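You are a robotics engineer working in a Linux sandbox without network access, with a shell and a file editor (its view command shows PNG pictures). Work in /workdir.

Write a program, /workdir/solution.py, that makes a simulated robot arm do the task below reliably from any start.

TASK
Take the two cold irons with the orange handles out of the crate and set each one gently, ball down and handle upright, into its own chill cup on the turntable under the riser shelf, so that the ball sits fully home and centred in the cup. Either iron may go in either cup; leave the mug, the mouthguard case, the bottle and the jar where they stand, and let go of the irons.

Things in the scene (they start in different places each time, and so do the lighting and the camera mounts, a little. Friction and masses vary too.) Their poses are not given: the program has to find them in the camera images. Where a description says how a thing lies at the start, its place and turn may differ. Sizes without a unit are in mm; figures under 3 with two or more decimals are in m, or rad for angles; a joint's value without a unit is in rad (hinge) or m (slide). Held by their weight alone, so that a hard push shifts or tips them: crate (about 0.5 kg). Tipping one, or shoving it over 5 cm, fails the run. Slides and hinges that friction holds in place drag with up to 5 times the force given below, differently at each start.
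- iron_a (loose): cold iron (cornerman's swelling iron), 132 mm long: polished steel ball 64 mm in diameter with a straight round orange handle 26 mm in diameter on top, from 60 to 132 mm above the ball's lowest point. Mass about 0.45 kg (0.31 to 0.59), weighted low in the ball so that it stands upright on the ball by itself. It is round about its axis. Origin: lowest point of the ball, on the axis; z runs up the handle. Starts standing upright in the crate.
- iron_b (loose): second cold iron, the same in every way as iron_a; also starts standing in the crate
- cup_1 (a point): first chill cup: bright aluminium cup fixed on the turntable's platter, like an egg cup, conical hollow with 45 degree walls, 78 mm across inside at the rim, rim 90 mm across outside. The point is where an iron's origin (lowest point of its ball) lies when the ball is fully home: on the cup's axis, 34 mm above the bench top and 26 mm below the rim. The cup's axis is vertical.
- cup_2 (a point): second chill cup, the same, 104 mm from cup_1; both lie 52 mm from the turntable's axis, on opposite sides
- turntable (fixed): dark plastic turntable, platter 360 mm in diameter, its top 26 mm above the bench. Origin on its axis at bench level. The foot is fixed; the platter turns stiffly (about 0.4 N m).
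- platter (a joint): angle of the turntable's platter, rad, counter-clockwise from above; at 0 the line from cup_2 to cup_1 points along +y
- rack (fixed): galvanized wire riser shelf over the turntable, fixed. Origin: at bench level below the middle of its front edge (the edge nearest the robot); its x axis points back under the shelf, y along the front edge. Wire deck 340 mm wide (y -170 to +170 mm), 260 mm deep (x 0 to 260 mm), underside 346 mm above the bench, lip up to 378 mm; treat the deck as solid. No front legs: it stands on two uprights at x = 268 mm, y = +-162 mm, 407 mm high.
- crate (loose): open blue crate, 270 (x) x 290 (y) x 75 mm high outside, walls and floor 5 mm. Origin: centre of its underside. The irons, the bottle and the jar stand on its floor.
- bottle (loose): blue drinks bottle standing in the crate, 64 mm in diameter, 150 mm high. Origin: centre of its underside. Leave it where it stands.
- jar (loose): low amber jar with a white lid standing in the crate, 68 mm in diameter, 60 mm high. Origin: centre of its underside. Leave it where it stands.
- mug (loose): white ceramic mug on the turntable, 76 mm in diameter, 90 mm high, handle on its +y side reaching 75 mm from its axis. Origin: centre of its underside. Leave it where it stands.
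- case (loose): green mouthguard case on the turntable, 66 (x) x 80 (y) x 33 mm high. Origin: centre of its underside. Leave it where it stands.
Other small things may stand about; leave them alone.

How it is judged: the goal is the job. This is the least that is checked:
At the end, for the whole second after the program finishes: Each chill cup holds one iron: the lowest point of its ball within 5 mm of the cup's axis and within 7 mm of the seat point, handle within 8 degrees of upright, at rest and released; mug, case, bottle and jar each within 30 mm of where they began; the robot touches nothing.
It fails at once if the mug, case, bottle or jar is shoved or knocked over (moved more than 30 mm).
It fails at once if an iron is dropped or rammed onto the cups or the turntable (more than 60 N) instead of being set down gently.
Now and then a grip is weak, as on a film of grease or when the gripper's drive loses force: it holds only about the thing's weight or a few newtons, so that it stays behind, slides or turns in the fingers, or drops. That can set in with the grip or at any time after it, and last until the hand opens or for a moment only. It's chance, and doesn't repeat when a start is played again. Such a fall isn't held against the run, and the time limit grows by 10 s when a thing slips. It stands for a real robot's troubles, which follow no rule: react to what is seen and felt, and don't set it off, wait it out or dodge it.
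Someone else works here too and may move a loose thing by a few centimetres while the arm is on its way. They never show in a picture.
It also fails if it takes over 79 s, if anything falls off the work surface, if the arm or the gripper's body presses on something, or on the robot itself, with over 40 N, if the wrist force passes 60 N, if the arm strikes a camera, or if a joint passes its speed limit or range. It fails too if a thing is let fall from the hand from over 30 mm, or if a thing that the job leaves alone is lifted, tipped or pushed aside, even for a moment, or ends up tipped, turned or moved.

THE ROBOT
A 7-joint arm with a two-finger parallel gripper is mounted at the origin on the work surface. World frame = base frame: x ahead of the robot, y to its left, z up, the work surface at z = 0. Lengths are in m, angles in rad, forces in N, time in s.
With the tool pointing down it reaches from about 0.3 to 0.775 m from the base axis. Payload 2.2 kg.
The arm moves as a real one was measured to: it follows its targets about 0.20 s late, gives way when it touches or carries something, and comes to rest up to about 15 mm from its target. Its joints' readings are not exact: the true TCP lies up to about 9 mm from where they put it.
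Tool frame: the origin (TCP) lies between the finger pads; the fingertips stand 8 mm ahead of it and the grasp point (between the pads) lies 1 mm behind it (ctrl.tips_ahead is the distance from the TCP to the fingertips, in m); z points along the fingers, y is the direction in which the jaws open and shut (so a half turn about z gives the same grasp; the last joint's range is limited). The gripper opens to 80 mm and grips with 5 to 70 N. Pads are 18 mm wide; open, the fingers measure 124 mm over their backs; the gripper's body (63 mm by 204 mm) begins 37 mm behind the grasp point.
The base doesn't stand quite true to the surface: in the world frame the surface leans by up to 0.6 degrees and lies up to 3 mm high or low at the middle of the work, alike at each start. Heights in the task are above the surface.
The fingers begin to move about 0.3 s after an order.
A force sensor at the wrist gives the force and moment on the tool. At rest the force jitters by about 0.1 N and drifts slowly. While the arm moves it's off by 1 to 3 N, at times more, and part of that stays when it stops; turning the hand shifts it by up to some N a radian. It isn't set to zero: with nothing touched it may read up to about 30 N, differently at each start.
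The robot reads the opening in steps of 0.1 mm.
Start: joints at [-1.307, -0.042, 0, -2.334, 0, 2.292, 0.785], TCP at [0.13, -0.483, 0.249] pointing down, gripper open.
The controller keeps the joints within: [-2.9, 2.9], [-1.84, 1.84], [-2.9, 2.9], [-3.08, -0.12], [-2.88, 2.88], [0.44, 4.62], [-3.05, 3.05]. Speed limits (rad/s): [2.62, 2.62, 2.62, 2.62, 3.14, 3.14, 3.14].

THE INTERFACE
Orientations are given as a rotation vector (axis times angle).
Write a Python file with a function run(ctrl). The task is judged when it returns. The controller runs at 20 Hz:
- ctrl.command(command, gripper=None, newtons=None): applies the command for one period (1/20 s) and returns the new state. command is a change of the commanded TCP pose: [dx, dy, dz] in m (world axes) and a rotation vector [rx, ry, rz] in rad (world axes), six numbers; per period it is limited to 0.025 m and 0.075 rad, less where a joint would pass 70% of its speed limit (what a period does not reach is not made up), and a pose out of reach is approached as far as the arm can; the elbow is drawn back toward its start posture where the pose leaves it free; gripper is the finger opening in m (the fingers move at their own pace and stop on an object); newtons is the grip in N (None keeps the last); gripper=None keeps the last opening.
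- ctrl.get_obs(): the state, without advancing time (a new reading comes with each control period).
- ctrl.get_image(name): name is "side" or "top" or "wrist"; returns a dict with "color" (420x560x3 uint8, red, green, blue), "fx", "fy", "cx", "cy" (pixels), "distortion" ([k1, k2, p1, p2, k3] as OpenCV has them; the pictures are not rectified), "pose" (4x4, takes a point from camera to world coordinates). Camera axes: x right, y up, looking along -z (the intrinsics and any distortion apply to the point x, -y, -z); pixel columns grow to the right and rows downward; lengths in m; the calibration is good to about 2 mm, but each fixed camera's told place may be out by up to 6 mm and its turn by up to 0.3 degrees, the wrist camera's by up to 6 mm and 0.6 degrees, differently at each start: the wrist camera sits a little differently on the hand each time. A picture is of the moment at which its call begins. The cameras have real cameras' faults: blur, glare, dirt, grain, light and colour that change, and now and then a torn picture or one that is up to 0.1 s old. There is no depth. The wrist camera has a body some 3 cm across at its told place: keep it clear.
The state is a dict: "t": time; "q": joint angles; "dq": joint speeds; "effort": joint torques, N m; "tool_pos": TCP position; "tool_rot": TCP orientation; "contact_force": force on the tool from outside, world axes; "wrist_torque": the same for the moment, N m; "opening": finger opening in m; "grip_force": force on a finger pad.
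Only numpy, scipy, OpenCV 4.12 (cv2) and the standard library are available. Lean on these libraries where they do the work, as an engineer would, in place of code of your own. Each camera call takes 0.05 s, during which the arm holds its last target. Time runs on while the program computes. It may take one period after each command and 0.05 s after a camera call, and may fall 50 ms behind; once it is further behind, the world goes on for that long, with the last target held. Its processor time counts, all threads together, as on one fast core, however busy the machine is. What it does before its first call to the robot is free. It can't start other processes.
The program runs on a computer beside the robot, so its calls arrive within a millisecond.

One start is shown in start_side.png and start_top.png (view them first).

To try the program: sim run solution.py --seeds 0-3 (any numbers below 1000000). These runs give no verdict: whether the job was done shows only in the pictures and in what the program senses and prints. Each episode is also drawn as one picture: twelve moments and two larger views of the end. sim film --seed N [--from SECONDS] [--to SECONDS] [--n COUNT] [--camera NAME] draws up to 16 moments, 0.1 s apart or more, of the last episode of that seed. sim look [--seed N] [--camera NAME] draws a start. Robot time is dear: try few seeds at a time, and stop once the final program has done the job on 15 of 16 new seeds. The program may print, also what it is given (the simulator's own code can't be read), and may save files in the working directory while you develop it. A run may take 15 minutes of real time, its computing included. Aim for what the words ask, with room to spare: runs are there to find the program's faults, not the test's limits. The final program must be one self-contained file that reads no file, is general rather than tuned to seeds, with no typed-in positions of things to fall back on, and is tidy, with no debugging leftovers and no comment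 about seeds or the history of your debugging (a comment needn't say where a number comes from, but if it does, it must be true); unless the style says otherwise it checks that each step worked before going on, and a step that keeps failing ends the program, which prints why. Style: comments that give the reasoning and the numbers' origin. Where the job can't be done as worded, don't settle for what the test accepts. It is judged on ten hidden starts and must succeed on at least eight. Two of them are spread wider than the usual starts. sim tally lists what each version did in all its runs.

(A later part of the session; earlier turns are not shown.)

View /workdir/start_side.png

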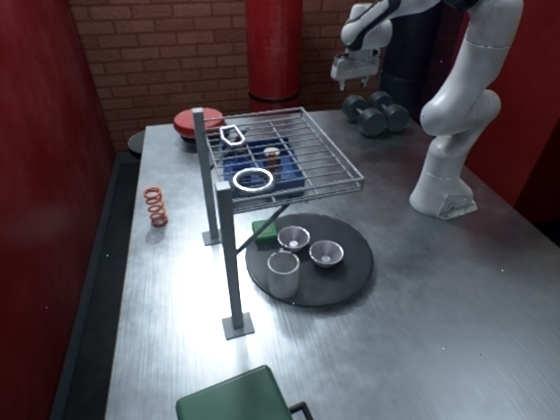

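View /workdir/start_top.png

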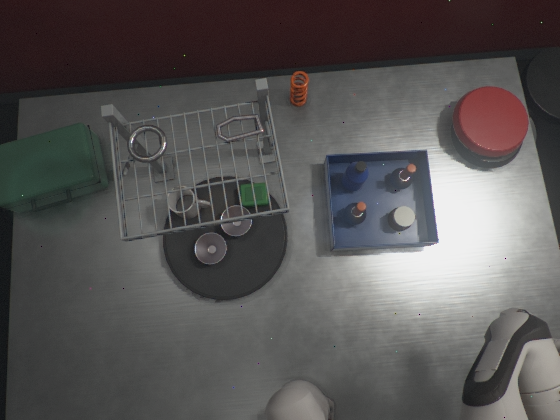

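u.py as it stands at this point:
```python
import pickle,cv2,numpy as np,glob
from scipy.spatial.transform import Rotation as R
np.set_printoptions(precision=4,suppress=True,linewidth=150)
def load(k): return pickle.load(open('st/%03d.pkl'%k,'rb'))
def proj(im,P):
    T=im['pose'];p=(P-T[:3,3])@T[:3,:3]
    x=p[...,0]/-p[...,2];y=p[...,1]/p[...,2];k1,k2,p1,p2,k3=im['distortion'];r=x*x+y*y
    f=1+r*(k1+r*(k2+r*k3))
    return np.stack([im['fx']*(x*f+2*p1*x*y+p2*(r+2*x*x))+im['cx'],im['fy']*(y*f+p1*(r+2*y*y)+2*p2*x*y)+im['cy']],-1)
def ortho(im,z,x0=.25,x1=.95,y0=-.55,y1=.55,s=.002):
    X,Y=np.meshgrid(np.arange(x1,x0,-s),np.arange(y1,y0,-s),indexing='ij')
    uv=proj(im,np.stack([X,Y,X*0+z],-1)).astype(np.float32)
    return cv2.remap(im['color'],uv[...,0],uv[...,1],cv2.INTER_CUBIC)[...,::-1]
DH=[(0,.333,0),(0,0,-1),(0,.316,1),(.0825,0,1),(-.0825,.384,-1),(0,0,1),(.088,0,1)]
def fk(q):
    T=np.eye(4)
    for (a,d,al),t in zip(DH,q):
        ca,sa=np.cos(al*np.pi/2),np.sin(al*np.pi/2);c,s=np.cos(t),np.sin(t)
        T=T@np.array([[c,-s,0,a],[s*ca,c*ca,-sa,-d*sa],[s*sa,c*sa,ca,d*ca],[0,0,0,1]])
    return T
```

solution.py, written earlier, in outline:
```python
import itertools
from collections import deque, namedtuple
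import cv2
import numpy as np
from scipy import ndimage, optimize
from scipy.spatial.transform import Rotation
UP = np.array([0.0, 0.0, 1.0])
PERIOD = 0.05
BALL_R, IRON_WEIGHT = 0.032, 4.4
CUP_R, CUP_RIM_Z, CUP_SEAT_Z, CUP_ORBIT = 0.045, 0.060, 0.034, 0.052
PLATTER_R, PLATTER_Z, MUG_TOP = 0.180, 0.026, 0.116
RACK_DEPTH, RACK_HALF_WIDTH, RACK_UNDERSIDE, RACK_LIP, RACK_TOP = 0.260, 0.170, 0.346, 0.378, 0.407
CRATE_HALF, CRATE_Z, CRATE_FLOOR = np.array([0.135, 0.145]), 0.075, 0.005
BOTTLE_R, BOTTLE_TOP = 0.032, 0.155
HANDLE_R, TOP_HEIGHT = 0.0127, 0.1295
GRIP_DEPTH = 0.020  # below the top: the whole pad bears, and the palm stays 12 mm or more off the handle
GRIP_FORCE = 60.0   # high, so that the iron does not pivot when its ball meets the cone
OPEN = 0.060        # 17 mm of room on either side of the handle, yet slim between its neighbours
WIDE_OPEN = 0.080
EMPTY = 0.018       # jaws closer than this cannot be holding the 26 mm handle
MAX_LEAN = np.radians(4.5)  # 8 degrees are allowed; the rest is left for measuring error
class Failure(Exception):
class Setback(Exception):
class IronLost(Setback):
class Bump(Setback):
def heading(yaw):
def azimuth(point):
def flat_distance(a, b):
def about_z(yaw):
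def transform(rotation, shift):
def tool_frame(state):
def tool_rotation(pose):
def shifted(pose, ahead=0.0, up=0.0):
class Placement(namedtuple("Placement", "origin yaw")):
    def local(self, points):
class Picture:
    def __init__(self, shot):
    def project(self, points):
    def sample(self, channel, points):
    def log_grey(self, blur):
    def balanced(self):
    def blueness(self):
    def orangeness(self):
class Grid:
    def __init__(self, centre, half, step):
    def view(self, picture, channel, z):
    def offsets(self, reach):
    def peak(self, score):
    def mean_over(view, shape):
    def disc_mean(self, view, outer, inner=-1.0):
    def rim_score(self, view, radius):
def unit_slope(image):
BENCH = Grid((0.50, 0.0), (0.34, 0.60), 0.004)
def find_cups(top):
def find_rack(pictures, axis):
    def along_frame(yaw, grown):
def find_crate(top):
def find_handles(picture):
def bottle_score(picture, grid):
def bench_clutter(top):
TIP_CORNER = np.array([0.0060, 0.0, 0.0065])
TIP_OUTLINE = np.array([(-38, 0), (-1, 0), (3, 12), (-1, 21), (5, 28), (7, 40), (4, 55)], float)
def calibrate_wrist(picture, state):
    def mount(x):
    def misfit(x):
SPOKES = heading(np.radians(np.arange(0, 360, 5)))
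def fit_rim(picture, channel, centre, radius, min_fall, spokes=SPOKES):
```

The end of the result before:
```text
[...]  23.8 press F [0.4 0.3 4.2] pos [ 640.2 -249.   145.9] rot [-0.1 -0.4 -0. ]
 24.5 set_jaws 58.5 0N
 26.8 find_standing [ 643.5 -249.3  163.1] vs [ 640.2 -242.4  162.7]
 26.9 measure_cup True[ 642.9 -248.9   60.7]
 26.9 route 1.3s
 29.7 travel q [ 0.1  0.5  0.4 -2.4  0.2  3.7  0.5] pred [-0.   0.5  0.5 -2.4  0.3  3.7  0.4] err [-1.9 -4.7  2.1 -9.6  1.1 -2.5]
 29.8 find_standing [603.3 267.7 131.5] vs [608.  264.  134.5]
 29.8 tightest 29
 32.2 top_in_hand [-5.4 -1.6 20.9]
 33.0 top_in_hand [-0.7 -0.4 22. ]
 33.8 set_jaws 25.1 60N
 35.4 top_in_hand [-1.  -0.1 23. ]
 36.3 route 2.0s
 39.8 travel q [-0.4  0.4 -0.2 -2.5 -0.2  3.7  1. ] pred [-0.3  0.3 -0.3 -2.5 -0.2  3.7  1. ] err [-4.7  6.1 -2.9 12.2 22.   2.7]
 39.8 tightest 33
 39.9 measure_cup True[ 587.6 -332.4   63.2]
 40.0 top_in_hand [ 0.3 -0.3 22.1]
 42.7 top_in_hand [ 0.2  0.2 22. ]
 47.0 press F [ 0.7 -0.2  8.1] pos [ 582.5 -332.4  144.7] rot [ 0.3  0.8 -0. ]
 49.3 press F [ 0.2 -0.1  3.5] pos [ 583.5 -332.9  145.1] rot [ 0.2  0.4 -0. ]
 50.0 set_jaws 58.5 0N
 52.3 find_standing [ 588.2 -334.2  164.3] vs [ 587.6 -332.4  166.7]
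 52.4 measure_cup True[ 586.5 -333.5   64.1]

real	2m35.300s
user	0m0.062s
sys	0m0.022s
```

```bash
cd /workdir; sim film --seed 0 --from 7.5 --to 8.9 --n 2 --camera wrist; cat > t12.py <<'E'
from u import *
import sys
from solution import tool_rotation
L=pickle.load(open('logs/%s.pkl'%sys.argv[1],'rb'))['log'];a,b=float(sys.argv[2]),float(sys.argv[3])
np.set_printoptions(precision=1,suppress=True,linewidth=200,formatter={'float':'{:6.1f}'.format})
for i,l in enumerate(L):
    if a<l['t']<b and i%2==0:
        e=R.from_matrix(tool_rotation(l['pose'])@R.from_rotvec(l['tool_rot']).as_matrix().T).as_rotvec()
        print('%5.2f'%l['t'],l['pose'][:3]*1000,(l['pose'][:3]-l['tool_pos'])*1000,np.degrees(e),l['trim'][:3]*1000,np.degrees(l['trim'][3:]),l['contact_force']-L[0]['contact_force'])
E
python3 t12.py 300619 4.2 26.5
```

View /workdir/pics/film_16_0.png

```text
picture: /workdir/pics/part_0_0.png
 4.33 [ 579.4  204.1  400.0] [   6.6    3.7   -2.1] [   0.8    0.1    0.7] [ -12.0   -6.4    4.1] [  -1.2   -1.1   -1.0] [  -0.3    1.5    0.5]
 4.43 [ 579.3  203.6  407.4] [   6.9    3.6    5.8] [   0.8    0.0    0.7] [ -10.0   -5.3    3.5] [  -1.0   -1.0   -0.8] [  -0.3    1.5    0.1]
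 4.53 [ 577.3  193.1  406.7] [   4.8   -6.3    4.7] [   0.8    0.1   -0.2] [  -8.8   -4.6    3.4] [  -0.9   -1.0   -0.7] [   0.1    1.9   -0.3]
 4.63 [ 575.0  182.4  386.5] [   2.0  -14.4  -18.0] [   1.0   -0.4   -0.8] [  -8.1   -4.3    3.7] [  -0.8   -1.0   -0.6] [   1.2    2.5    1.3]
 4.73 [ 574.0  177.8  375.9] [   0.2  -11.3  -25.8] [   2.2   -4.0   -0.4] [  -7.4   -4.2    3.5] [  -0.6   -1.0   -0.6] [   0.5    1.9    2.5]
 4.83 [ 572.7  172.3  362.2] [  -4.8   -8.7  -29.7] [   2.9   -6.5   -0.1] [  -7.2   -4.3    2.6] [  -0.5   -1.0   -0.5] [   0.4    1.5    1.6]
 4.93 [ 571.3  166.9  347.7] [  -9.8   -8.3  -29.6] [   3.0   -7.3    0.0] [  -7.8   -4.4    1.1] [  -0.3   -1.1   -0.4] [  -0.1    1.1    1.0]
 5.03 [ 570.0  161.7  332.8] [ -11.7   -8.9  -27.2] [   3.0   -7.3   -0.1] [  -9.0   -4.5    0.1] [  -0.2   -1.2   -0.3] [  -0.5    0.7    1.5]
 5.13 [ 568.6  156.8  317.6] [ -10.1   -9.2  -24.7] [   2.7   -7.1   -0.3] [ -10.4   -4.6   -0.5] [  -0.0   -1.4   -0.3] [   1.2    1.7    0.6]
 5.23 [ 567.3  152.1  302.5] [  -5.3   -8.1  -24.5] [   2.4   -6.8   -0.4] [ -11.3   -4.8   -0.8] [   0.1   -1.5   -0.2] [   0.3    3.3   -0.6]
 5.33 [ 566.1  147.7  287.5] [   0.2   -6.2  -26.3] [   2.1   -6.4   -0.5] [ -11.6   -4.9   -1.1] [   0.2   -1.6   -0.2] [  -1.7    0.5    0.5]
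 5.43 [ 563.8  140.2  259.3] [   4.0   -7.6  -41.7] [   1.2   -4.3   -0.8] [ -11.1   -4.8   -1.7] [   0.3   -1.7   -0.2] [  -0.5    0.9   -0.9]
 5.53 [ 561.2  132.0  223.3] [   6.9  -10.0  -61.7] [   0.1   -1.0   -1.1] [ -10.6   -4.6   -2.3] [   0.3   -1.7   -0.2] [  -0.2    1.5    2.8]
 5.63 [ 559.8  127.7  197.0] [  11.2   -6.7  -61.2] [  -0.4    0.3   -1.0] [  -9.6   -4.5   -3.4] [   0.3   -1.7   -0.2] [  -0.2    2.9    1.2]
 5.73 [ 559.2  126.1  180.9] [  14.2   -0.5  -46.0] [  -0.6    0.4   -0.6] [  -7.9   -4.2   -5.3] [   0.2   -1.7   -0.2] [  -2.0    2.7   -0.3]
 5.83 [ 559.2  125.9  174.5] [  16.9    4.8  -23.6] [  -0.6    0.2   -0.2] [  -5.1   -3.5   -7.7] [   0.1   -1.6   -0.3] [  -0.7    0.8   -0.4]
 5.93 [ 559.2  125.9  174.5] [  17.8    6.9   -2.2] [  -0.5   -0.1   -0.1] [   0.3   -1.4   -9.2] [  -0.0   -1.6   -0.3] [  -1.2    0.9   -1.3]
 6.03 [ 559.2  125.9  174.5] [  14.7    5.9    9.6] [  -0.4   -0.3   -0.1] [   6.6    1.0   -7.7] [  -0.2   -1.7   -0.3] [  -1.2    0.2    0.3]
 6.13 [ 559.2  125.9  174.5] [   8.0    3.3   12.4] [  -0.4   -0.1   -0.1] [  11.3    2.9   -3.7] [  -0.4   -1.8   -0.3] [  -0.2    1.8   -0.6]
 6.23 [ 559.2  125.9  174.5] [   0.5    0.3    8.9] [  -0.3    0.7   -0.1] [  13.5    3.9    0.5] [  -0.5   -1.7   -0.4] [  -1.0    2.4    0.5]
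 6.33 [ 559.2  125.9  174.5] [  -5.2   -2.4    4.5] [  -0.3    1.3   -0.1] [  13.1    3.7    3.3] [  -0.6   -1.4   -0.4] [  -1.0    1.5    0.1]
 6.43 [ 559.2  125.9  174.5] [  -8.8   -4.1    2.5] [  -0.2    1.4   -0.1] [  10.9    2.7    4.7] [  -0.7   -0.9   -0.5] [  -0.1    2.1    1.0]
 6.53 [ 559.2  125.9  174.5] [ -10.0   -4.5    2.3] [  -0.1    1.2   -0.1] [   7.5    1.1    5.6] [  -0.8   -0.4   -0.5] [  -0.2    1.6    0.4]
 6.63 [ 559.2  125.9  174.5] [ -10.1   -3.7    2.2] [   0.1    0.9   -0.1] [   3.9   -0.4    6.4] [  -0.8    0.0   -0.5] [  -0.4    1.3    0.5]
 6.73 [ 559.2  125.9  174.5] [ -10.5   -2.5    1.3] [   0.2    0.6    0.0] [   0.3   -1.7    7.2] [  -0.8    0.3   -0.6] [  -0.7    0.8    0.9]
 6.83 [ 559.2  125.9  174.5] [  -9.7   -1.1    0.3] [   0.3    0.4    0.1] [  -3.5   -2.5    7.6] [  -0.7    0.5   -0.5] [  -0.5    1.7   -0.4]
 7.03 [ 559.4  126.0  174.1] [  -3.7    1.2   -1.5] [   0.4    0.1    0.2] [  -6.8   -2.8    7.6] [  -0.6    0.6   -0.5] [  -0.4    1.2    0.4]
 7.13 [ 560.8  126.7  172.1] [   0.1    2.4   -3.8] [   0.5   -0.1    0.1] [  -7.8   -2.4    7.2] [  -0.4    0.7   -0.4] [  -1.1    1.7    1.1]
 7.23 [ 563.2  128.0  168.5] [   4.2    3.6   -6.9] [   0.5   -0.2    0.1] [  -8.0   -1.9    6.7] [  -0.3    0.6   -0.4] [  -0.9    0.8    0.2]
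 7.33 [ 566.6  129.8  163.3] [   8.5    4.9  -11.4] [   0.6   -0.3    0.0] [  -7.5   -1.4    6.0] [  -0.2    0.6   -0.4] [  -1.1    1.1    0.7]
 7.43 [ 571.1  132.2  156.5] [  13.5    6.3  -17.4] [   0.6   -0.3   -0.1] [  -6.5   -0.9    4.9] [  -0.1    0.5   -0.4] [  -0.5    1.3    1.3]
 7.53 [ 575.9  134.8  149.4] [  19.1    7.6  -20.9] [   0.7   -0.7   -0.2] [  -4.9   -0.2    3.2] [   0.1    0.5   -0.4] [  -1.3    0.9    0.7]
 7.63 [ 580.7  137.3  142.2] [  22.4    8.1  -22.0] [   0.8   -1.1   -0.4] [  -2.4    0.5    1.1] [   0.2    0.3   -0.4] [  -1.5    1.0    0.7]
 7.73 [ 585.5  139.9  135.0] [  22.8    7.8  -21.4] [   0.8   -1.4   -0.5] [   0.5    1.3   -1.0] [   0.3    0.1   -0.5] [  -1.5    0.6    2.0]
 7.83 [ 590.3  142.4  127.8] [  21.0    7.2  -19.8] [   0.7   -1.6   -0.6] [   3.4    2.1   -2.9] [   0.5   -0.2   -0.6] [  -2.0    2.1    1.8]
 7.93 [ 594.8  144.8  121.0] [  18.0    6.3  -17.6] [   0.6   -1.6   -0.6] [   5.9    2.7   -4.5] [   0.6   -0.5   -0.7] [  -0.8    0.5    1.4]
 8.03 [ 598.3  146.6  115.8] [  13.8    4.9  -13.6] [   0.5   -1.4   -0.6] [   8.0    3.2   -5.9] [   0.7   -0.8   -0.9] [  -1.5    2.4    0.4]
 8.13 [ 600.7  147.9  112.2] [   9.1    3.1   -8.3] [   0.3   -1.1   -0.5] [   9.7    3.5   -6.9] [   0.8   -1.1   -1.0] [  -0.0    1.6    0.4]
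 8.23 [ 602.0  148.6  110.2] [   4.5    1.3   -2.6] [   0.2   -0.8   -0.5] [  10.7    3.7   -7.2] [   0.9   -1.4   -1.1] [  -0.9    2.1   -0.5]
 8.33 [ 602.3  148.7  109.8] [   0.1   -0.2    2.8] [   0.1   -0.5   -0.4] [  11.1    3.6   -6.5] [   0.9   -1.6   -1.3] [  -0.9    1.2    0.3]
 8.43 [ 602.3  148.7  109.8] [  -3.2   -1.3    6.3] [  -0.0   -0.2   -0.3] [  10.5    3.3   -4.6] [   1.0   -1.8   -1.4] [  -0.4    1.7    0.1]
 8.53 [ 602.3  148.7  109.8] [  -5.0   -1.7    7.3] [  -0.1    0.2   -0.1] [   9.1    2.7   -2.1] [   0.9   -1.8   -1.5] [  -0.9    1.5    0.3]
 8.63 [ 602.3  148.7  109.8] [  -5.5   -1.8    6.6] [  -0.1    0.4   -0.0] [   7.2    2.1    0.5] [   0.9   -1.7   -1.5] [  -0.9    1.7    0.6]
 8.73 [ 602.3  148.7  109.8] [  -5.7   -1.7    6.0] [  -0.1    0.6    0.0] [   5.2    1.5    2.8] [   0.9   -1.6   -1.5] [  -0.6    1.3    0.4]
 8.83 [ 602.3  148.7  109.8] [  -5.9   -1.6    5.7] [  -0.1    0.6    0.1] [   3.1    0.8    4.9] [   0.8   -1.4   -1.5] [  -0.9    1.3    0.6]
 8.93 [ 602.3  148.7  109.8] [  -6.2   -1.5    5.0] [  -0.1    0.7    0.1] [   1.0    0.3    6.9] [   0.8   -1.1   -1.5] [  -1.3    1.4   -0.1]
 9.03 [ 602.3  148.7  109.8] [  -6.7   -1.4    3.2] [  -0.1    0.9    0.2] [  -1.2   -0.3    8.6] [   0.8   -0.9   -1.4] [  -0.5    1.0   -0.0]
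 9.13 [ 602.3  148.7  109.8] [  -6.5   -1.2    1.2] [  -0.1    1.0    0.2] [  -3.7   -0.8    9.5] [   0.7   -0.6   -1.4] [  -0.7    1.3    0.7]
 9.23 [ 602.3  148.7  109.8] [  -5.1   -0.8   -0.6] [  -0.1    1.0    0.2] [  -5.9   -1.1    9.8] [   0.7   -0.2   -1.3] [  -0.2    1.4    0.9]
 9.33 [ 602.3  148.7  109.8] [  -2.9   -0.2   -2.0] [  -0.1    0.9    0.2] [  -7.5   -1.4    9.4] [   0.6    0.1   -1.2] [  -0.8    1.4    0.8]
 9.53 [ 602.1  148.6  110.2] [   1.1    0.5   -2.6] [  -0.1    0.6    0.3] [  -8.4   -1.4    8.6] [   0.6    0.4   -1.1] [  -1.1    1.4    0.5]
 9.63 [ 601.3  148.1  111.4] [   1.6    0.3   -1.4] [  -0.1    0.5    0.3] [  -7.8   -1.2    7.7] [   0.5    0.6   -1.0] [  -0.8    1.4    0.6]
 9.73 [ 600.6  147.6  112.6] [   1.5    0.2   -0.0] [  -0.0    0.3    0.3] [  -7.1   -0.9    6.9] [   0.5    0.8   -1.0] [  -0.5    1.4    0.8]
 9.83 [ 599.9  147.1  113.8] [   1.0    0.1    1.1] [   0.0    0.2    0.3] [  -6.3   -0.6    6.4] [   0.5    0.8   -0.9] [  -0.7    1.3    0.7]
 9.93 [ 599.2  146.6  115.0] [   0.2   -0.1    1.7] [   0.0    0.0    0.3] [  -5.7   -0.4    6.3] [   0.5    0.9   -0.8] [  -0.7    1.5    0.4]
10.03 [ 599.1  146.6  115.2] [  -0.1    0.0    1.1] [   0.1   -0.0    0.4] [  -5.4   -0.2    6.3] [   0.5    0.9   -0.7] [  -0.6    1.2    0.4]
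10.13 [ 599.1  146.6  115.2] [  -0.2    0.2    0.2] [   0.1   -0.0    0.4] [  -5.3   -0.1    6.3] [   0.6    0.9   -0.5] [  -0.5    1.2    0.7]
10.23 [ 599.1  146.6  115.2] [  -0.2    0.2   -0.4] [   0.1   -0.1    0.4] [  -5.3    0.0    6.3] [   0.6    0.9   -0.4] [  -0.5    1.1    0.8]
10.43 [ 599.1  146.6  115.2] [  -0.1    0.2   -0.6] [   0.1   -0.1    0.4] [  -5.3    0.0    6.2] [   0.6    0.8   -0.3] [  -0.5    1.2    0.8]
10.53 [ 599.1  146.6  115.2] [   0.0    0.2   -0.5] [   0.1   -0.1    0.4] [  -5.3    0.0    6.2] [   0.6    0.8   -0.3] [  -0.4    1.2    0.3]
10.63 [ 599.1  146.6  115.2] [   0.1    0.2   -0.5] [   0.1   -0.1    0.4] [  -5.3    0.0    6.2] [   0.6    0.8   -0.3] [  -0.4    1.4    0.4]
10.73 [ 599.1  146.6  115.2] [   0.1    0.2   -0.5] [   0.1   -0.1    0.4] [  -5.3    0.0    6.2] [   0.6    0.8   -0.3] [  -0.4    1.3    0.5]
10.83 [ 599.1  146.6  115.2] [   0.1    0.2   -0.5] [   0.1   -0.1    0.4] [  -5.3    0.0    6.2] [   0.6    0.8   -0.3] [  -0.4    1.2    0.3]
10.93 [ 599.1  146.6  115.2] [   0.1    0.2   -0.5] [   0.1   -0.1    0.4] [  -5.3    0.0    6.2] [   0.6    0.8   -0.3] [  -0.5    1.2    0.4]
11.03 [ 599.1  146.6  115.2] [   0.1    0.2   -0.5] [   0.1   -0.1    0.4] [  -5.3    0.0    6.2] [   0.6    0.8   -0.3] [  -0.5    1.7    0.7]
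11.13 [ 599.1  146.6  115.7] [   0.1    0.2   -0.0] [   0.1   -0.1    0.4] [  -5.3    0.0    6.2] [   0.6    0.8   -0.3] [  -0.5    1.5    0.7]
11.23 [ 599.1  146.6  117.9] [   0.1    0.2    2.1] [   0.1   -0.1    0.4] [  -5.3    0.1    6.1] [   0.6    0.8   -0.2] [  -0.4    1.4    0.2]
11.33 [ 599.1  146.6  121.9] [   0.1    0.2    6.1] [   0.1   -0.1    0.4] [  -5.3    0.2    6.1] [   0.6    0.8   -0.1] [  -0.3    1.5   -0.7]
11.43 [ 599.1  146.6  126.8] [   0.2    0.1   10.9] [   0.1   -0.3    0.3] [  -5.2    0.2    6.6] [   0.7    0.8   -0.0] [  -0.3    1.2   -2.7]
11.53 [ 599.1  146.6  131.7] [   0.7    0.0   15.5] [   0.2   -0.6    0.2] [  -5.2    0.2    7.8] [   0.7    0.7    0.1] [  -0.2    0.7   -4.4]
11.63 [ 599.1  146.6  135.2] [   1.6   -0.1   17.9] [   0.3   -0.9    0.1] [  -4.9    0.2   10.1] [   0.8    0.5    0.1] [  -1.2    1.1   -4.9]
11.73 [ 599.1  146.6  137.0] [   1.6   -0.4   15.7] [   0.2   -0.9    0.0] [  -4.5    0.2   13.6] [   0.8    0.2    0.1] [  -0.5    0.8   -4.8]
11.83 [ 599.1  146.6  137.2] [   1.1   -0.6   10.2] [   0.2   -0.7   -0.0] [  -4.0    0.0   17.3] [   0.9   -0.1    0.1] [  -0.7    1.1   -3.3]
11.93 [ 599.1  146.6  137.2] [   0.5   -0.8    4.3] [   0.1   -0.5   -0.0] [  -3.6   -0.2   20.1] [   1.0   -0.3    0.1] [  -0.1    1.0   -3.5]
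12.03 [ 599.1  146.6  137.2] [   0.2   -0.7   -0.6] [   0.1   -0.2   -0.0] [  -3.5   -0.5   21.1] [   1.0   -0.4    0.1] [   0.1    1.0   -3.8]
12.13 [ 599.1  146.6  137.2] [   0.3   -0.5   -3.8] [   0.0   -0.0   -0.0] [  -3.4   -0.8   20.5] [   1.0   -0.5    0.1] [  -0.5    1.4   -4.2]
12.23 [ 599.1  146.6  137.2] [   0.8   -0.2   -4.9] [   0.0    0.0   -0.0] [  -3.3   -0.9   19.0] [   1.0   -0.5    0.1] [  -0.8    1.6   -3.9]
12.43 [ 599.1  146.6  138.0] [   2.0    0.3   -2.9] [   0.1   -0.2   -0.0] [  -2.9   -1.0   17.3] [   1.0   -0.5    0.1] [  -0.8    0.9   -4.1]
12.53 [ 599.1  146.6  142.2] [   2.4    0.5    1.6] [   0.1   -0.2   -0.0] [  -2.3   -0.9   16.3] [   1.1   -0.5    0.1] [  -0.9    1.3   -4.0]
12.63 [ 599.1  146.6  149.7] [   2.4    0.4    9.0] [   0.1   -0.2    0.0] [  -1.8   -0.8   15.8] [   1.1   -0.6    0.1] [  -0.9    1.4   -3.9]
12.73 [ 599.1  146.6  160.5] [   1.9    0.3   18.4] [   0.0   -0.1   -0.0] [  -1.3   -0.7   15.9] [   1.1   -0.6    0.1] [  -1.2    0.9   -4.1]
12.83 [ 599.1  146.6  174.7] [   0.5   -0.1   27.8] [  -0.0   -0.0   -0.0] [  -1.1   -0.7   16.8] [   1.1   -0.6    0.1] [  -0.5    1.2   -5.1]
12.93 [ 599.1  146.6  188.3] [  -2.1   -0.7   31.9] [  -0.1    0.1   -0.0] [  -1.1   -0.7   18.2] [   1.1   -0.6    0.1] [   0.4    1.7   -4.4]
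13.03 [ 599.1  146.6  198.5] [  -5.1   -1.5   28.1] [  -0.2    0.2   -0.0] [  -1.5   -0.8   20.0] [   1.1   -0.6    0.1] [  -1.1    1.4   -3.6]
13.13 [ 599.1  146.6  205.4] [  -7.1   -2.0   19.1] [  -0.3    0.3   -0.0] [  -2.6   -1.2   22.0] [   1.0   -0.6    0.1] [   0.2    2.8   -2.7]
13.23 [ 599.1  146.6  209.0] [  -7.2   -2.0    8.1] [  -0.4    0.3   -0.0] [  -4.4   -1.6   23.2] [   0.9   -0.5    0.1] [   1.4    1.5   -3.4]
13.33 [ 599.1  146.6  209.5] [  -5.5   -1.5   -2.0] [  -0.4    0.3   -0.0] [  -6.4   -2.2   22.9] [   0.8   -0.4    0.1] [   0.4    1.7   -3.5]
13.43 [ 597.5  142.0  210.4] [  -4.0   -5.1   -6.8] [  -0.4    0.1   -0.1] [  -8.0   -2.6   21.2] [   0.7   -0.3    0.1] [  -0.9    1.4   -3.4]
13.53 [ 593.7  131.1  212.3] [  -4.0  -14.0   -5.8] [  -0.3   -0.1   -0.3] [  -8.3   -2.8   19.5] [   0.6   -0.3    0.1] [  -0.8    1.9   -4.0]
13.63 [ 587.5  114.2  215.4] [  -6.0  -26.5   -0.7] [  -0.0   -0.4   -0.7] [  -8.2   -3.1   18.4] [   0.6   -0.3    0.0] [  -0.4    2.1   -4.6]
13.73 [ 578.7   91.2  219.4] [ -10.9  -39.1    5.4] [   0.2   -0.9   -1.2] [  -8.0   -3.8   18.0] [   0.6   -0.4    0.0] [  -0.4    3.1   -4.8]
13.83 [ 567.4   63.9  224.1] [ -18.1  -48.1   10.0] [   0.3   -1.2   -1.5] [  -8.0   -4.6   18.1] [   0.6   -0.5   -0.0] [   1.1    2.3   -6.3]
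13.93 [ 555.4   36.8  228.6] [ -24.3  -49.1   11.5] [   0.4   -1.2   -1.6] [  -8.4   -5.5   18.5] [   0.7   -0.6   -0.1] [  -0.2    2.7   -4.3]
14.03 [ 542.7   10.0  232.8] [ -28.4  -44.6   10.8] [   0.5   -1.1   -1.5] [  -9.1   -6.2   18.9] [   0.7   -0.7   -0.1] [   0.2    0.6   -4.4]
14.13 [ 529.6  -16.7  236.6] [ -29.8  -39.0    9.3] [   0.6   -1.0   -1.4] [ -10.0   -6.5   19.3] [   0.8   -0.8   -0.2] [   0.4    0.7   -4.1]
14.23 [ 516.2  -43.3  239.9] [ -28.7  -35.3    7.5] [   0.7   -0.9   -1.3] [ -10.9   -6.3   19.5] [   0.8   -0.9   -0.2] [  -1.4   -0.0   -1.4]
14.33 [ 503.2  -70.1  242.5] [ -25.8  -34.4    5.4] [   0.6   -0.9   -1.4] [ -11.6   -5.8   19.7] [   0.9   -1.0   -0.2] [  -1.5    0.9   -3.3]
14.43 [ 491.6  -97.7  243.8] [ -21.1  -36.0    2.7] [   0.5   -0.9   -1.5] [ -12.1   -5.3   19.8] [   0.9   -1.1   -0.2] [  -1.0    2.3   -4.3]
14.53 [ 483.2 -126.4  243.1] [ -13.9  -39.1   -1.4] [   0.4   -0.9   -1.5] [ -12.3   -4.9   19.7] [   1.0   -1.1   -0.2] [  -1.7    2.6   -5.0]
14.63 [ 481.5 -155.8  239.2] [  -0.9  -42.7   -7.3] [   0.3   -0.8   -1.3] [ -12.2   -4.7   19.6] [   1.0   -1.2   -0.3] [  -0.6    2.3   -3.7]
14.73 [ 489.5 -183.4  231.7] [  20.4  -44.6  -15.2] [   0.2   -0.8   -0.8] [ -11.5   -4.6   19.2] [   1.0   -1.3   -0.2] [  -3.1    1.5   -4.2]
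14.83 [ 505.7 -206.5  222.0] [  42.9  -41.6  -25.5] [   0.4   -0.6    0.2] [ -10.0   -4.9   18.5] [   1.1   -1.4   -0.2] [  -2.7    1.2   -3.7]
14.93 [ 525.9 -223.3  212.1] [  59.0  -33.2  -33.7] [   0.7   -0.5    1.2] [  -7.6   -5.3   17.2] [   1.1   -1.4   -0.1] [  -2.9    0.4   -3.9]
15.03 [ 542.7 -234.0  204.3] [  62.2  -21.5  -35.5] [   1.0   -0.5    2.0] [  -4.2   -5.7   15.1] [   1.2   -1.5    0.1] [  -1.6   -1.6   -3.5]
< truncated lines 106-112 >
...1.8   -5.4]
15.83 [ 563.2 -244.3  195.5] [ -10.8    2.5    8.9] [  -1.6    0.8   -0.5] [   7.6   -6.2   12.9] [   0.3   -1.7    0.5] [  -0.8    1.4   -4.7]
15.93 [ 563.2 -244.3  195.5] [ -10.7    4.3    7.4] [  -1.7    0.9   -0.3] [   3.7   -5.1   16.0] [  -0.3   -1.4    0.3] [  -0.8    1.6   -4.3]
16.03 [ 563.2 -244.3  195.5] [ -10.8    6.1    4.8] [  -1.3    1.0   -0.1] [  -0.2   -3.4   18.5] [  -0.8   -1.1    0.3] [  -1.0    0.6   -4.4]
16.13 [ 563.2 -244.3  195.5] [  -9.5    6.3    1.8] [  -0.7    0.8   -0.1] [  -3.9   -1.1   19.9] [  -1.2   -0.7    0.2] [  -1.1    0.6   -4.8]
16.23 [ 563.2 -244.3  195.5] [  -6.7    4.9   -1.0] [  -0.2    0.6   -0.2] [  -7.1    1.0   20.3] [  -1.5   -0.5    0.2] [  -0.6    1.7   -4.4]
16.33 [ 563.2 -244.3  195.5] [  -3.1    2.4   -3.1] [   0.2    0.2   -0.3] [  -9.2    2.6   19.7] [  -1.5   -0.3    0.1] [  -0.4    1.2   -3.7]
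16.63 [ 564.5 -244.3  195.2] [   6.8   -3.2   -4.4] [   0.6   -0.6   -0.5] [  -9.0    2.6   18.4] [  -1.4   -0.3   -0.0] [  -0.8    1.5   -4.2]
16.73 [ 567.5 -244.2  194.6] [  10.5   -3.7   -4.6] [   0.6   -0.7   -0.5] [  -7.2    1.6   17.2] [  -1.2   -0.5   -0.2] [  -0.8    1.5   -4.2]
16.83 [ 572.3 -244.1  193.7] [  14.7   -4.0   -5.1] [   0.6   -0.8   -0.5] [  -5.3    0.6   16.2] [  -1.1   -0.7   -0.3] [  -0.8    1.5   -4.8]
16.93 [ 578.9 -243.9  192.4] [  19.7   -4.4   -6.4] [   0.7   -0.9   -0.3] [  -3.2   -0.4   15.3] [  -0.9   -0.9   -0.4] [  -0.5    1.1   -3.9]
17.03 [ 586.7 -243.7  190.9] [  24.8   -5.2   -7.7] [   0.7   -1.0   -0.0] [  -0.8   -1.4   14.3] [  -0.8   -1.1   -0.5] [  -0.9    1.3   -3.9]
17.13 [ 594.6 -243.5  189.4] [  27.1   -5.9   -8.5] [   0.7   -1.1    0.1] [   2.0   -2.5   13.1] [  -0.6   -1.3   -0.5] [  -1.5    2.1   -4.1]
17.23 [ 602.4 -243.3  187.8] [  26.7   -6.1   -8.4] [   0.7   -1.1    0.2] [   5.1   -3.8   11.9] [  -0.5   -1.5   -0.4] [  -0.7    1.2   -4.7]
17.33 [ 610.3 -243.1  186.3] [  24.6   -5.8   -7.7] [   0.7   -1.0    0.2] [   8.0   -5.0   10.7] [  -0.4   -1.7   -0.4] [  -1.1    0.5   -5.7]
17.43 [ 618.1 -242.9  184.8] [  21.9   -4.9   -6.4] [   0.7   -0.9    0.2] [  10.4   -6.2    9.7] [  -0.2   -1.9   -0.3] [  -1.0    1.2   -4.6]
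17.53 [ 625.8 -242.7  183.3] [  18.8   -3.5   -4.8] [   0.5   -0.7    0.2] [  12.3   -7.2    8.9] [  -0.1   -2.1   -0.3] [   0.0    2.3   -4.4]
17.63 [ 632.0 -242.6  182.1] [  14.4   -2.2   -3.0] [   0.3   -0.5    0.4] [  13.7   -7.9    8.5] [  -0.0   -2.2   -0.2] [  -1.1    0.9   -4.5]
17.73 [ 636.5 -242.5  181.2] [   8.9   -1.1   -1.4] [  -0.0   -0.3    0.6] [  14.5   -8.4    8.3] [   0.0   -2.3   -0.1] [   0.2    2.4   -4.2]
17.83 [ 639.2 -242.4  180.6] [   3.2   -0.2    0.1] [  -0.3   -0.1    0.8] [  14.6   -8.7    8.4] [   0.0   -2.4    0.0] [  -0.1    1.9   -4.4]
17.93 [ 640.2 -242.4  180.5] [  -2.1    0.5    1.4] [  -0.5    0.1    0.8] [  13.8   -8.7    8.9] [  -0.1   -2.4    0.3] [   0.1    2.2   -4.5]
18.03 [ 640.2 -242.4  180.5] [  -5.7    1.3    2.2] [  -0.5    0.3    0.6] [  12.0   -8.5    9.6] [  -0.3   -2.3    0.5] [  -0.2    1.8   -4.4]
18.13 [ 640.2 -242.4  180.5] [  -6.6    2.3    2.4] [  -0.5    0.5    0.4] [   9.6   -7.9   10.4] [  -0.4   -2.2    0.7] [  -0.6    1.8   -4.4]
18.23 [ 640.2 -242.4  180.5] [  -6.6    4.0    1.6] [  -0.3    0.6    0.1] [   7.2   -7.0   11.2] [  -0.6   -2.0    0.9] [  -0.8    1.2   -4.0]
18.33 [ 640.2 -242.4  180.5] [  -6.5    5.9    0.1] [   0.1    0.8   -0.2] [   4.8   -5.3   11.7] [  -0.7   -1.8    0.9] [   0.2    1.0   -4.3]
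18.43 [ 640.2 -242.4  180.5] [  -5.5    6.3   -1.0] [   0.5    0.8   -0.6] [   2.6   -3.1   11.6] [  -0.6   -1.5    0.8] [  -0.6    1.0   -4.0]
18.53 [ 640.2 -242.4  180.5] [  -4.3    5.4   -1.1] [   0.6    0.8   -0.8] [   0.7   -0.9   11.2] [  -0.4   -1.2    0.5] [  -1.1    1.1   -3.4]
18.63 [ 640.2 -242.4  180.5] [  -3.3    3.5    0.1] [   0.4    0.7   -0.8] [  -0.7    0.9   10.9] [  -0.2   -0.9    0.3] [  -0.5    1.1   -4.3]
18.73 [ 640.2 -242.4  180.5] [  -2.7    0.9    1.9] [   0.0    0.5   -0.7] [  -1.9    1.9   11.1] [  -0.1   -0.7   -0.0] [  -0.9    0.4   -4.1]
18.83 [ 640.2 -242.4  180.5] [  -2.4   -1.6    3.5] [  -0.3    0.4   -0.6] [  -2.8    2.0   11.9] [  -0.1   -0.5   -0.3] [  -0.8    1.6   -4.0]
18.93 [ 640.2 -242.4  180.5] [  -2.1   -3.1    4.3] [  -0.5    0.2   -0.4] [  -3.6    1.3   13.3] [  -0.3   -0.4   -0.5] [  -0.4    1.0   -4.1]
19.13 [ 640.3 -242.4  180.5] [  -0.8   -2.8    2.4] [  -0.4    0.0   -0.1] [  -4.3    0.1   14.8] [  -0.4   -0.3   -0.6] [  -0.6    0.6   -4.4]
19.23 [ 640.6 -242.4  180.5] [   0.5   -1.9    1.1] [  -0.3   -0.0    0.0] [  -4.6   -0.8   15.6] [  -0.6   -0.3   -0.7] [  -0.1    0.9   -4.3]
19.33 [ 640.9 -242.4  180.5] [   1.3   -0.8   -0.1] [  -0.2   -0.1    0.2] [  -4.5   -1.3   15.8] [  -0.7   -0.3   -0.6] [  -0.6    1.0   -4.2]
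19.43 [ 641.2 -242.4  180.5] [   1.7    0.1   -1.0] [  -0.0   -0.1    0.2] [  -4.1   -1.5   15.7] [  -0.7   -0.3   -0.6] [  -0.4    1.1   -4.3]
19.53 [ 641.5 -242.5  180.5] [   1.9    0.7   -1.6] [   0.1   -0.1    0.2] [  -3.7   -1.4   15.3] [  -0.7   -0.4   -0.5] [  -0.4    0.8   -4.4]
19.63 [ 641.5 -242.5  180.0] [   1.8    0.8   -2.5] [   0.2   -0.2    0.2] [  -3.1   -1.1   14.7] [  -0.7   -0.4   -0.4] [  -0.7    1.0   -4.4]
19.73 [ 641.5 -242.5  177.5] [   1.7    0.5   -5.2] [   0.3   -0.2    0.2] [  -2.6   -0.9   14.1] [  -0.6   -0.5   -0.3] [  -0.8    1.0   -4.2]
19.83 [ 641.5 -242.5  173.0] [   1.9    0.3   -9.0] [   0.4   -0.2    0.1] [  -2.1   -0.8   13.3] [  -0.5   -0.5   -0.3] [  -0.1    1.1   -4.2]
19.93 [ 641.5 -242.5  167.3] [   2.9    0.5  -12.6] [   0.4   -0.5    0.2] [  -1.6   -0.7   12.4] [  -0.4   -0.6   -0.3] [  -0.6    1.1   -4.1]
20.03 [ 641.5 -242.5  161.7] [   4.5    0.9  -14.7] [   0.5   -0.8    0.2] [  -0.9   -0.6   11.2] [  -0.3   -0.7   -0.2] [  -1.3    1.2   -3.9]
20.13 [ 641.5 -242.5  157.5] [   5.3    0.7  -13.7] [   0.4   -1.1    0.1] [   0.3   -0.3    9.6] [  -0.2   -0.9   -0.2] [  -1.4    1.8   -3.4]
20.23 [ 641.5 -242.5  155.4] [   5.4   -0.1   -9.3] [   0.2   -1.4    0.1] [   1.7   -0.2    7.9] [  -0.1   -1.3   -0.2] [  -0.4    2.3   -4.1]
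20.33 [ 641.5 -242.5  155.0] [   5.0   -1.4   -3.6] [   0.0   -1.4   -0.1] [   3.4   -0.3    6.6] [  -0.1   -1.7   -0.1] [  -0.5    1.0   -4.7]
20.43 [ 641.5 -242.5  155.0] [   4.4   -2.8    0.9] [  -0.2   -1.2   -0.2] [   5.2   -1.0    6.2] [  -0.1   -2.2   -0.2] [   0.0    1.9   -5.5]
20.53 [ 641.5 -242.5  155.0] [   3.6   -2.6    2.1] [  -0.2   -0.6   -0.3] [   6.7   -2.0    6.7] [  -0.1   -2.6   -0.3] [  -0.2    1.0   -3.1]
20.63 [ 641.5 -242.5  155.0] [   3.2   -1.6    2.9] [  -0.2   -0.2   -0.2] [   8.0   -2.8    7.6] [  -0.2   -2.8   -0.4] [  -0.6    0.5   -3.9]
20.73 [ 641.5 -242.5  155.0] [   2.9   -0.7    3.7] [  -0.1   -0.1   -0.1] [   9.1   -3.4    8.7] [  -0.3   -2.8   -0.4] [  -0.7    0.9   -3.8]
20.83 [ 641.5 -242.5  155.0] [   2.3    0.1    4.0] [   0.0   -0.0   -0.0] [  10.1   -3.5   10.1] [  -0.3   -2.9   -0.5] [  -0.8    0.6   -4.2]
20.93 [ 641.5 -242.5  155.0] [   1.3    0.5    3.3] [   0.1    0.1    0.0] [  10.8   -3.5   11.5] [  -0.3   -2.9   -0.5] [  -0.7    0.7   -4.5]
21.03 [ 641.5 -242.5  155.0] [  -0.2    0.3    1.8] [   0.1    0.2    0.0] [  11.2   -3.3   12.6] [  -0.2   -2.8   -0.5] [  -0.6    1.2   -4.4]
21.13 [ 641.5 -242.5  155.0] [  -1.7   -0.5    0.2] [   0.1    0.4    0.0] [  11.0   -3.2   13.1] [  -0.2   -2.7   -0.5] [  -0.7    1.5   -4.6]
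21.23 [ 641.5 -242.5  155.0] [  -3.0   -1.4   -1.1] [   0.1    0.6    0.0] [  10.2   -3.5   13.0] [  -0.1   -2.6   -0.4] [  -0.9    1.2   -4.7]
21.33 [ 641.5 -242.5  155.0] [  -3.9   -1.9   -2.1] [   0.1    0.7    0.0] [   9.1   -4.1   12.5] [  -0.1   -2.4   -0.4] [  -0.5    1.7   -4.2]
21.43 [ 641.5 -242.5  153.0] [  -4.4   -1.5   -4.8] [   0.1    0.8    0.0] [   7.7   -4.7   11.7] [  -0.0   -2.1   -0.4] [  -0.5    1.5   -3.9]
21.53 [ 641.5 -242.5  151.0] [  -4.2   -0.2   -6.5] [   0.1    0.9    0.1] [   6.4   -5.0   10.8] [   0.0   -1.9   -0.4] [  -1.0    1.6   -3.6]
21.63 [ 641.5 -242.5  149.0] [  -3.4    1.5   -6.5] [   0.2    0.8    0.1] [   5.2   -5.0    9.7] [   0.1   -1.6   -0.4] [  -0.3    0.9   -4.0]
21.73 [ 641.5 -242.5  147.0] [  -2.5    2.7   -5.5] [   0.1    0.6    0.2] [   4.3   -4.4    8.7] [   0.1   -1.4   -0.3] [  -0.6    0.5   -3.2]
21.83 [ 641.5 -242.5  145.0] [  -1.8    3.3   -4.4] [   0.1    0.4    0.2] [   3.6   -3.5    8.0] [   0.2   -1.2   -0.3] [  -2.0    0.8   -1.6]
21.93 [ 643.0 -246.4  148.5] [   0.2    0.5    0.4] [   0.2    0.4    0.2] [   1.3    0.6    1.8] [   0.2   -1.1   -0.2] [  -2.9    1.0   -1.1]
22.03 [ 642.5 -247.1  147.8] [   0.2    0.0    0.3] [   0.3    0.3    0.2] [   0.0    0.7   -0.5] [   0.3   -1.0   -0.2] [  -3.0    0.9   -0.6]
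22.13 [ 642.1 -247.2  147.2] [   0.4    0.1    0.5] [   0.3    0.2    0.2] [  -1.3    0.3   -2.8] [   0.4   -0.9   -0.1] [  -2.7    1.0    0.1]
22.23 [ 641.1 -247.4  146.2] [   0.5    0.2    0.4] [   0.3    0.2    0.1] [  -1.9    0.2   -4.6] [   0.5   -0.8   -0.0] [  -2.4    1.3    2.5]
22.33 [ 640.3 -247.7  145.7] [   0.2    0.1    0.1] [   0.3    0.2    0.0] [  -2.5    0.2   -5.9] [   0.6   -0.8   -0.0] [  -1.9    1.4    3.3]
22.43 [ 640.0 -247.8  145.7] [   0.1    0.1    0.0] [   0.2    0.3   -0.0] [  -3.3    0.1   -6.6] [   0.7   -0.7   -0.0] [  -1.6    1.3    3.8]
22.53 [ 639.8 -248.0  145.6] [   0.1    0.1    0.0] [   0.1    0.4   -0.0] [  -4.0    0.1   -6.8] [   0.8   -0.5   -0.0] [  -1.4    1.6    4.0]
22.63 [ 639.5 -248.1  145.6] [   0.1    0.1    0.0] [   0.1    0.5   -0.1] [  -4.4    0.2   -6.9] [   0.8   -0.4   -0.0] [  -1.1    1.4    3.9]
22.73 [ 639.2 -248.3  145.6] [   0.1    0.1   -0.0] [  -0.0    0.5   -0.0] [  -4.5    0.3   -7.0] [   0.8   -0.2   -0.1] [  -0.6    1.3    3.4]
22.83 [ 639.0 -248.4  145.6] [   0.1    0.0   -0.0] [  -0.0    0.5   -0.0] [  -4.4    0.3   -5.7] [   0.8   -0.0   -0.1] [  -0.2    1.5    3.5]
22.93 [ 638.9 -248.5  145.6] [   0.0    0.0   -0.1] [  -0.1    0.5    0.0] [  -4.3    0.4   -3.1] [   0.8    0.2   -0.1] [   0.1    1.5    2.4]
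23.03 [ 638.8 -248.5  145.7] [   0.0    0.0   -0.0] [  -0.1    0.5    0.1] [  -3.8    0.4   -1.1] [   0.8    0.4   -0.0] [   0.3    1.2    1.1]
23.13 [ 638.9 -248.6  145.8] [  -0.1    0.1   -0.0] [  -0.2    0.3    0.0] [  -3.4    0.3    0.1] [   0.7    0.5   -0.0] [   0.6    1.0    0.0]
23.23 [ 639.0 -248.8  145.8] [  -0.1    0.1   -0.0] [  -0.2    0.0    0.0] [  -2.8    0.1    0.4] [   0.7    0.6   -0.0] [   1.3    0.9   -0.3]
23.33 [ 639.1 -248.9  145.9] [  -0.1    0.0   -0.0] [  -0.2   -0.1    0.0] [  -1.9   -0.3    0.5] [   0.6    0.6   -0.0] [   1.0    1.0   -0.3]
23.43 [ 639.3 -248.9  145.9] [  -0.1    0.0   -0.0] [  -0.2   -0.2   -0.0] [  -1.0   -0.7    0.4] [   0.5    0.5   -0.0] [   0.9    1.1   -0.4]
23.53 [ 639.6 -248.9  145.9] [  -0.1    0.0   -0.0] [  -0.2   -0.3   -0.0] [  -0.3   -1.1    0.4] [   0.4    0.5   -0.0] [   0.6    1.2   -0.5]
23.63 [ 639.8 -248.9  145.9] [  -0.1    0.0   -0.0] [  -0.1   -0.3   -0.0] [   0.2   -1.3    0.3] [   0.4    0.4   -0.0] [   0.0    1.4   -0.5]
23.73 [ 640.0 -249.0  145.9] [  -0.1    0.0   -0.0] [  -0.1   -0.3   -0.0] [   0.4   -1.3    0.1] [   0.3    0.2   -0.0] [  -0.1    1.8   -0.6]
23.83 [ 640.1 -249.0  145.9] [  -0.2    0.0    0.0] [  -0.1   -0.3   -0.0] [   0.4   -1.2    0.0] [   0.3    0.1   -0.0] [  -0.3    1.7   -0.1]
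23.93 [ 640.1 -249.0  145.9] [  -0.4    0.0   -0.0] [  -0.0   -0.3   -0.0] [   0.4   -1.2    0.0] [   0.3    0.1   -0.0] [  -0.9    2.0   -0.0]
24.03 [ 640.1 -249.0  145.9] [  -0.6    0.0   -0.0] [  -0.0   -0.3   -0.0] [   0.4   -1.2    0.0] [   0.3    0.1   -0.0] [  -1.0    2.1    0.3]
24.13 [ 640.1 -249.0  145.9] [  -0.6    0.1   -0.0] [   0.0   -0.3   -0.0] [   0.4   -1.2    0.0] [   0.3    0.1   -0.0] [  -0.6    1.4    0.7]
24.23 [ 640.1 -249.0  145.9] [  -0.8    0.3   -0.2] [   0.1   -0.3   -0.0] [   0.4   -1.2    0.0] [   0.3    0.1   -0.0] [  -0.6    1.4    0.6]
24.33 [ 640.1 -249.0  145.9] [  -1.0    0.4   -0.3] [   0.1   -0.3   -0.0] [   0.4   -1.2    0.0] [   0.3    0.1   -0.0] [  -0.5    1.2    0.6]
24.43 [ 640.1 -249.0  145.9] [  -1.2    0.5   -0.5] [   0.2   -0.3   -0.0] [   0.4   -1.2    0.0] [   0.3    0.1   -0.0] [  -0.7    1.4    0.5]
24.53 [ 639.6 -249.0  146.3] [  -1.9    0.5   -0.3] [   0.2   -0.3   -0.0] [   0.4   -1.2    0.0] [   0.3    0.1   -0.0] [  -0.6    1.6    0.3]
24.63 [ 636.9 -249.1  148.3] [  -4.7    0.4    1.5] [   0.2   -0.3   -0.0] [  -0.0   -1.1   -0.2] [   0.3    0.0   -0.0] [  -0.6    1.6    0.2]
24.73 [ 632.1 -249.4  151.9] [  -9.4    0.2    4.4] [   0.2   -0.2   -0.0] [  -0.6   -0.9   -0.3] [   0.4   -0.0   -0.1] [   0.1    1.8    0.4]
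24.83 [ 625.2 -249.7  157.1] [ -14.8   -0.2    8.5] [  -0.0   -0.1   -0.1] [  -1.4   -0.9   -0.2] [   0.4   -0.1   -0.1] [  -0.3    1.7    0.1]
24.93 [ 616.1 -250.2  163.8] [ -20.6   -0.2   13.7] [  -0.4    0.1   -0.0] [  -2.6   -0.8    0.2] [   0.4   -0.1   -0.1] [   0.2    1.6    0.1]
25.03 [ 606.5 -250.6  171.0] [ -24.5    0.6   17.8] [  -0.8    0.3    0.1] [  -4.0   -0.7    1.1] [   0.3   -0.1   -0.1] [   0.3    1.2   -0.3]
25.13 [ 596.8 -251.1  178.1] [ -26.0    2.2   19.1] [  -1.1    0.5    0.3] [  -5.8   -0.5    2.4] [   0.2   -0.0   -0.1] [   0.9    2.0    0.4]
25.23 [ 587.5 -251.6  185.1] [ -25.7    3.9   17.7] [  -1.3    0.7    0.5] [  -7.7    0.1    3.7] [  -0.0    0.1    0.0] [  -0.2    0.6    1.0]
25.33 [ 579.9 -251.9  190.7] [ -22.5    4.9   13.5] [  -1.3    0.9    0.7] [  -9.7    0.9    4.8] [  -0.2    0.2    0.1] [  -0.8    1.3    0.5]
25.43 [ 574.6 -252.2  194.7] [ -17.0    5.0    7.9] [  -1.0    1.1    0.7] [ -11.6    2.0    5.5] [  -0.5    0.4    0.2] [  -1.1    0.9    1.6]
25.53 [ 571.3 -252.4  197.1] [  -9.9    4.3    3.0] [  -0.6    1.1    0.5] [ -13.1    3.3    5.6] [  -0.7    0.7    0.4] [  -0.8    0.6   -0.2]
25.63 [ 570.2 -252.4  197.9] [  -2.3    2.9   -0.6] [  -0.2    0.8    0.3] [ -13.9    4.5    5.0] [  -0.8    1.0    0.5] [  -0.9    0.4    0.8]
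25.73 [ 570.2 -252.4  197.9] [   3.8    1.0   -2.4] [   0.0    0.4    0.1] [ -13.2    5.4    4.0] [  -0.9    1.2    0.6] [  -0.6    0.4    0.4]
25.83 [ 570.2 -252.4  197.9] [   6.8   -1.2   -2.3] [   0.2   -0.1   -0.1] [ -11.3    5.5    2.9] [  -0.8    1.3    0.6] [  -0.5    1.3    1.2]
25.93 [ 570.2 -252.4  197.9] [   7.8   -3.0   -1.6] [   0.3   -0.4   -0.3] [  -8.8    4.9    2.1] [  -0.7    1.2    0.6] [  -0.5    1.8    0.7]
26.03 [ 570.2 -252.4  197.9] [   7.9   -3.7   -1.2] [   0.3   -0.5   -0.4] [  -5.9    3.8    1.6] [  -0.6    1.1    0.4] [  -0.3    0.9    0.7]
26.13 [ 570.2 -252.4  197.9] [   7.6   -4.5   -1.0] [   0.3   -0.5   -0.5] [  -3.1    2.4    1.2] [  -0.5    0.9    0.3] [  -0.8    0.9    0.1]
26.23 [ 570.2 -252.4  197.9] [   7.1   -5.5   -1.0] [   0.3   -0.6   -0.6] [  -0.4    0.7    0.8] [  -0.4    0.7    0.1] [  -0.3    1.3    0.3]
26.33 [ 570.2 -252.4  197.9] [   6.2   -5.6   -0.8] [   0.4   -0.6   -0.7] [   2.1   -1.4    0.5] [  -0.3    0.5   -0.1] [  -0.3    1.6    0.4]
26.43 [ 570.2 -252.4  197.9] [   4.8   -4.3   -0.9] [   0.6   -0.5   -0.6] [   4.2   -3.3    0.2] [  -0.1    0.3   -0.4] [  -0.7    1.0   -0.0]
```

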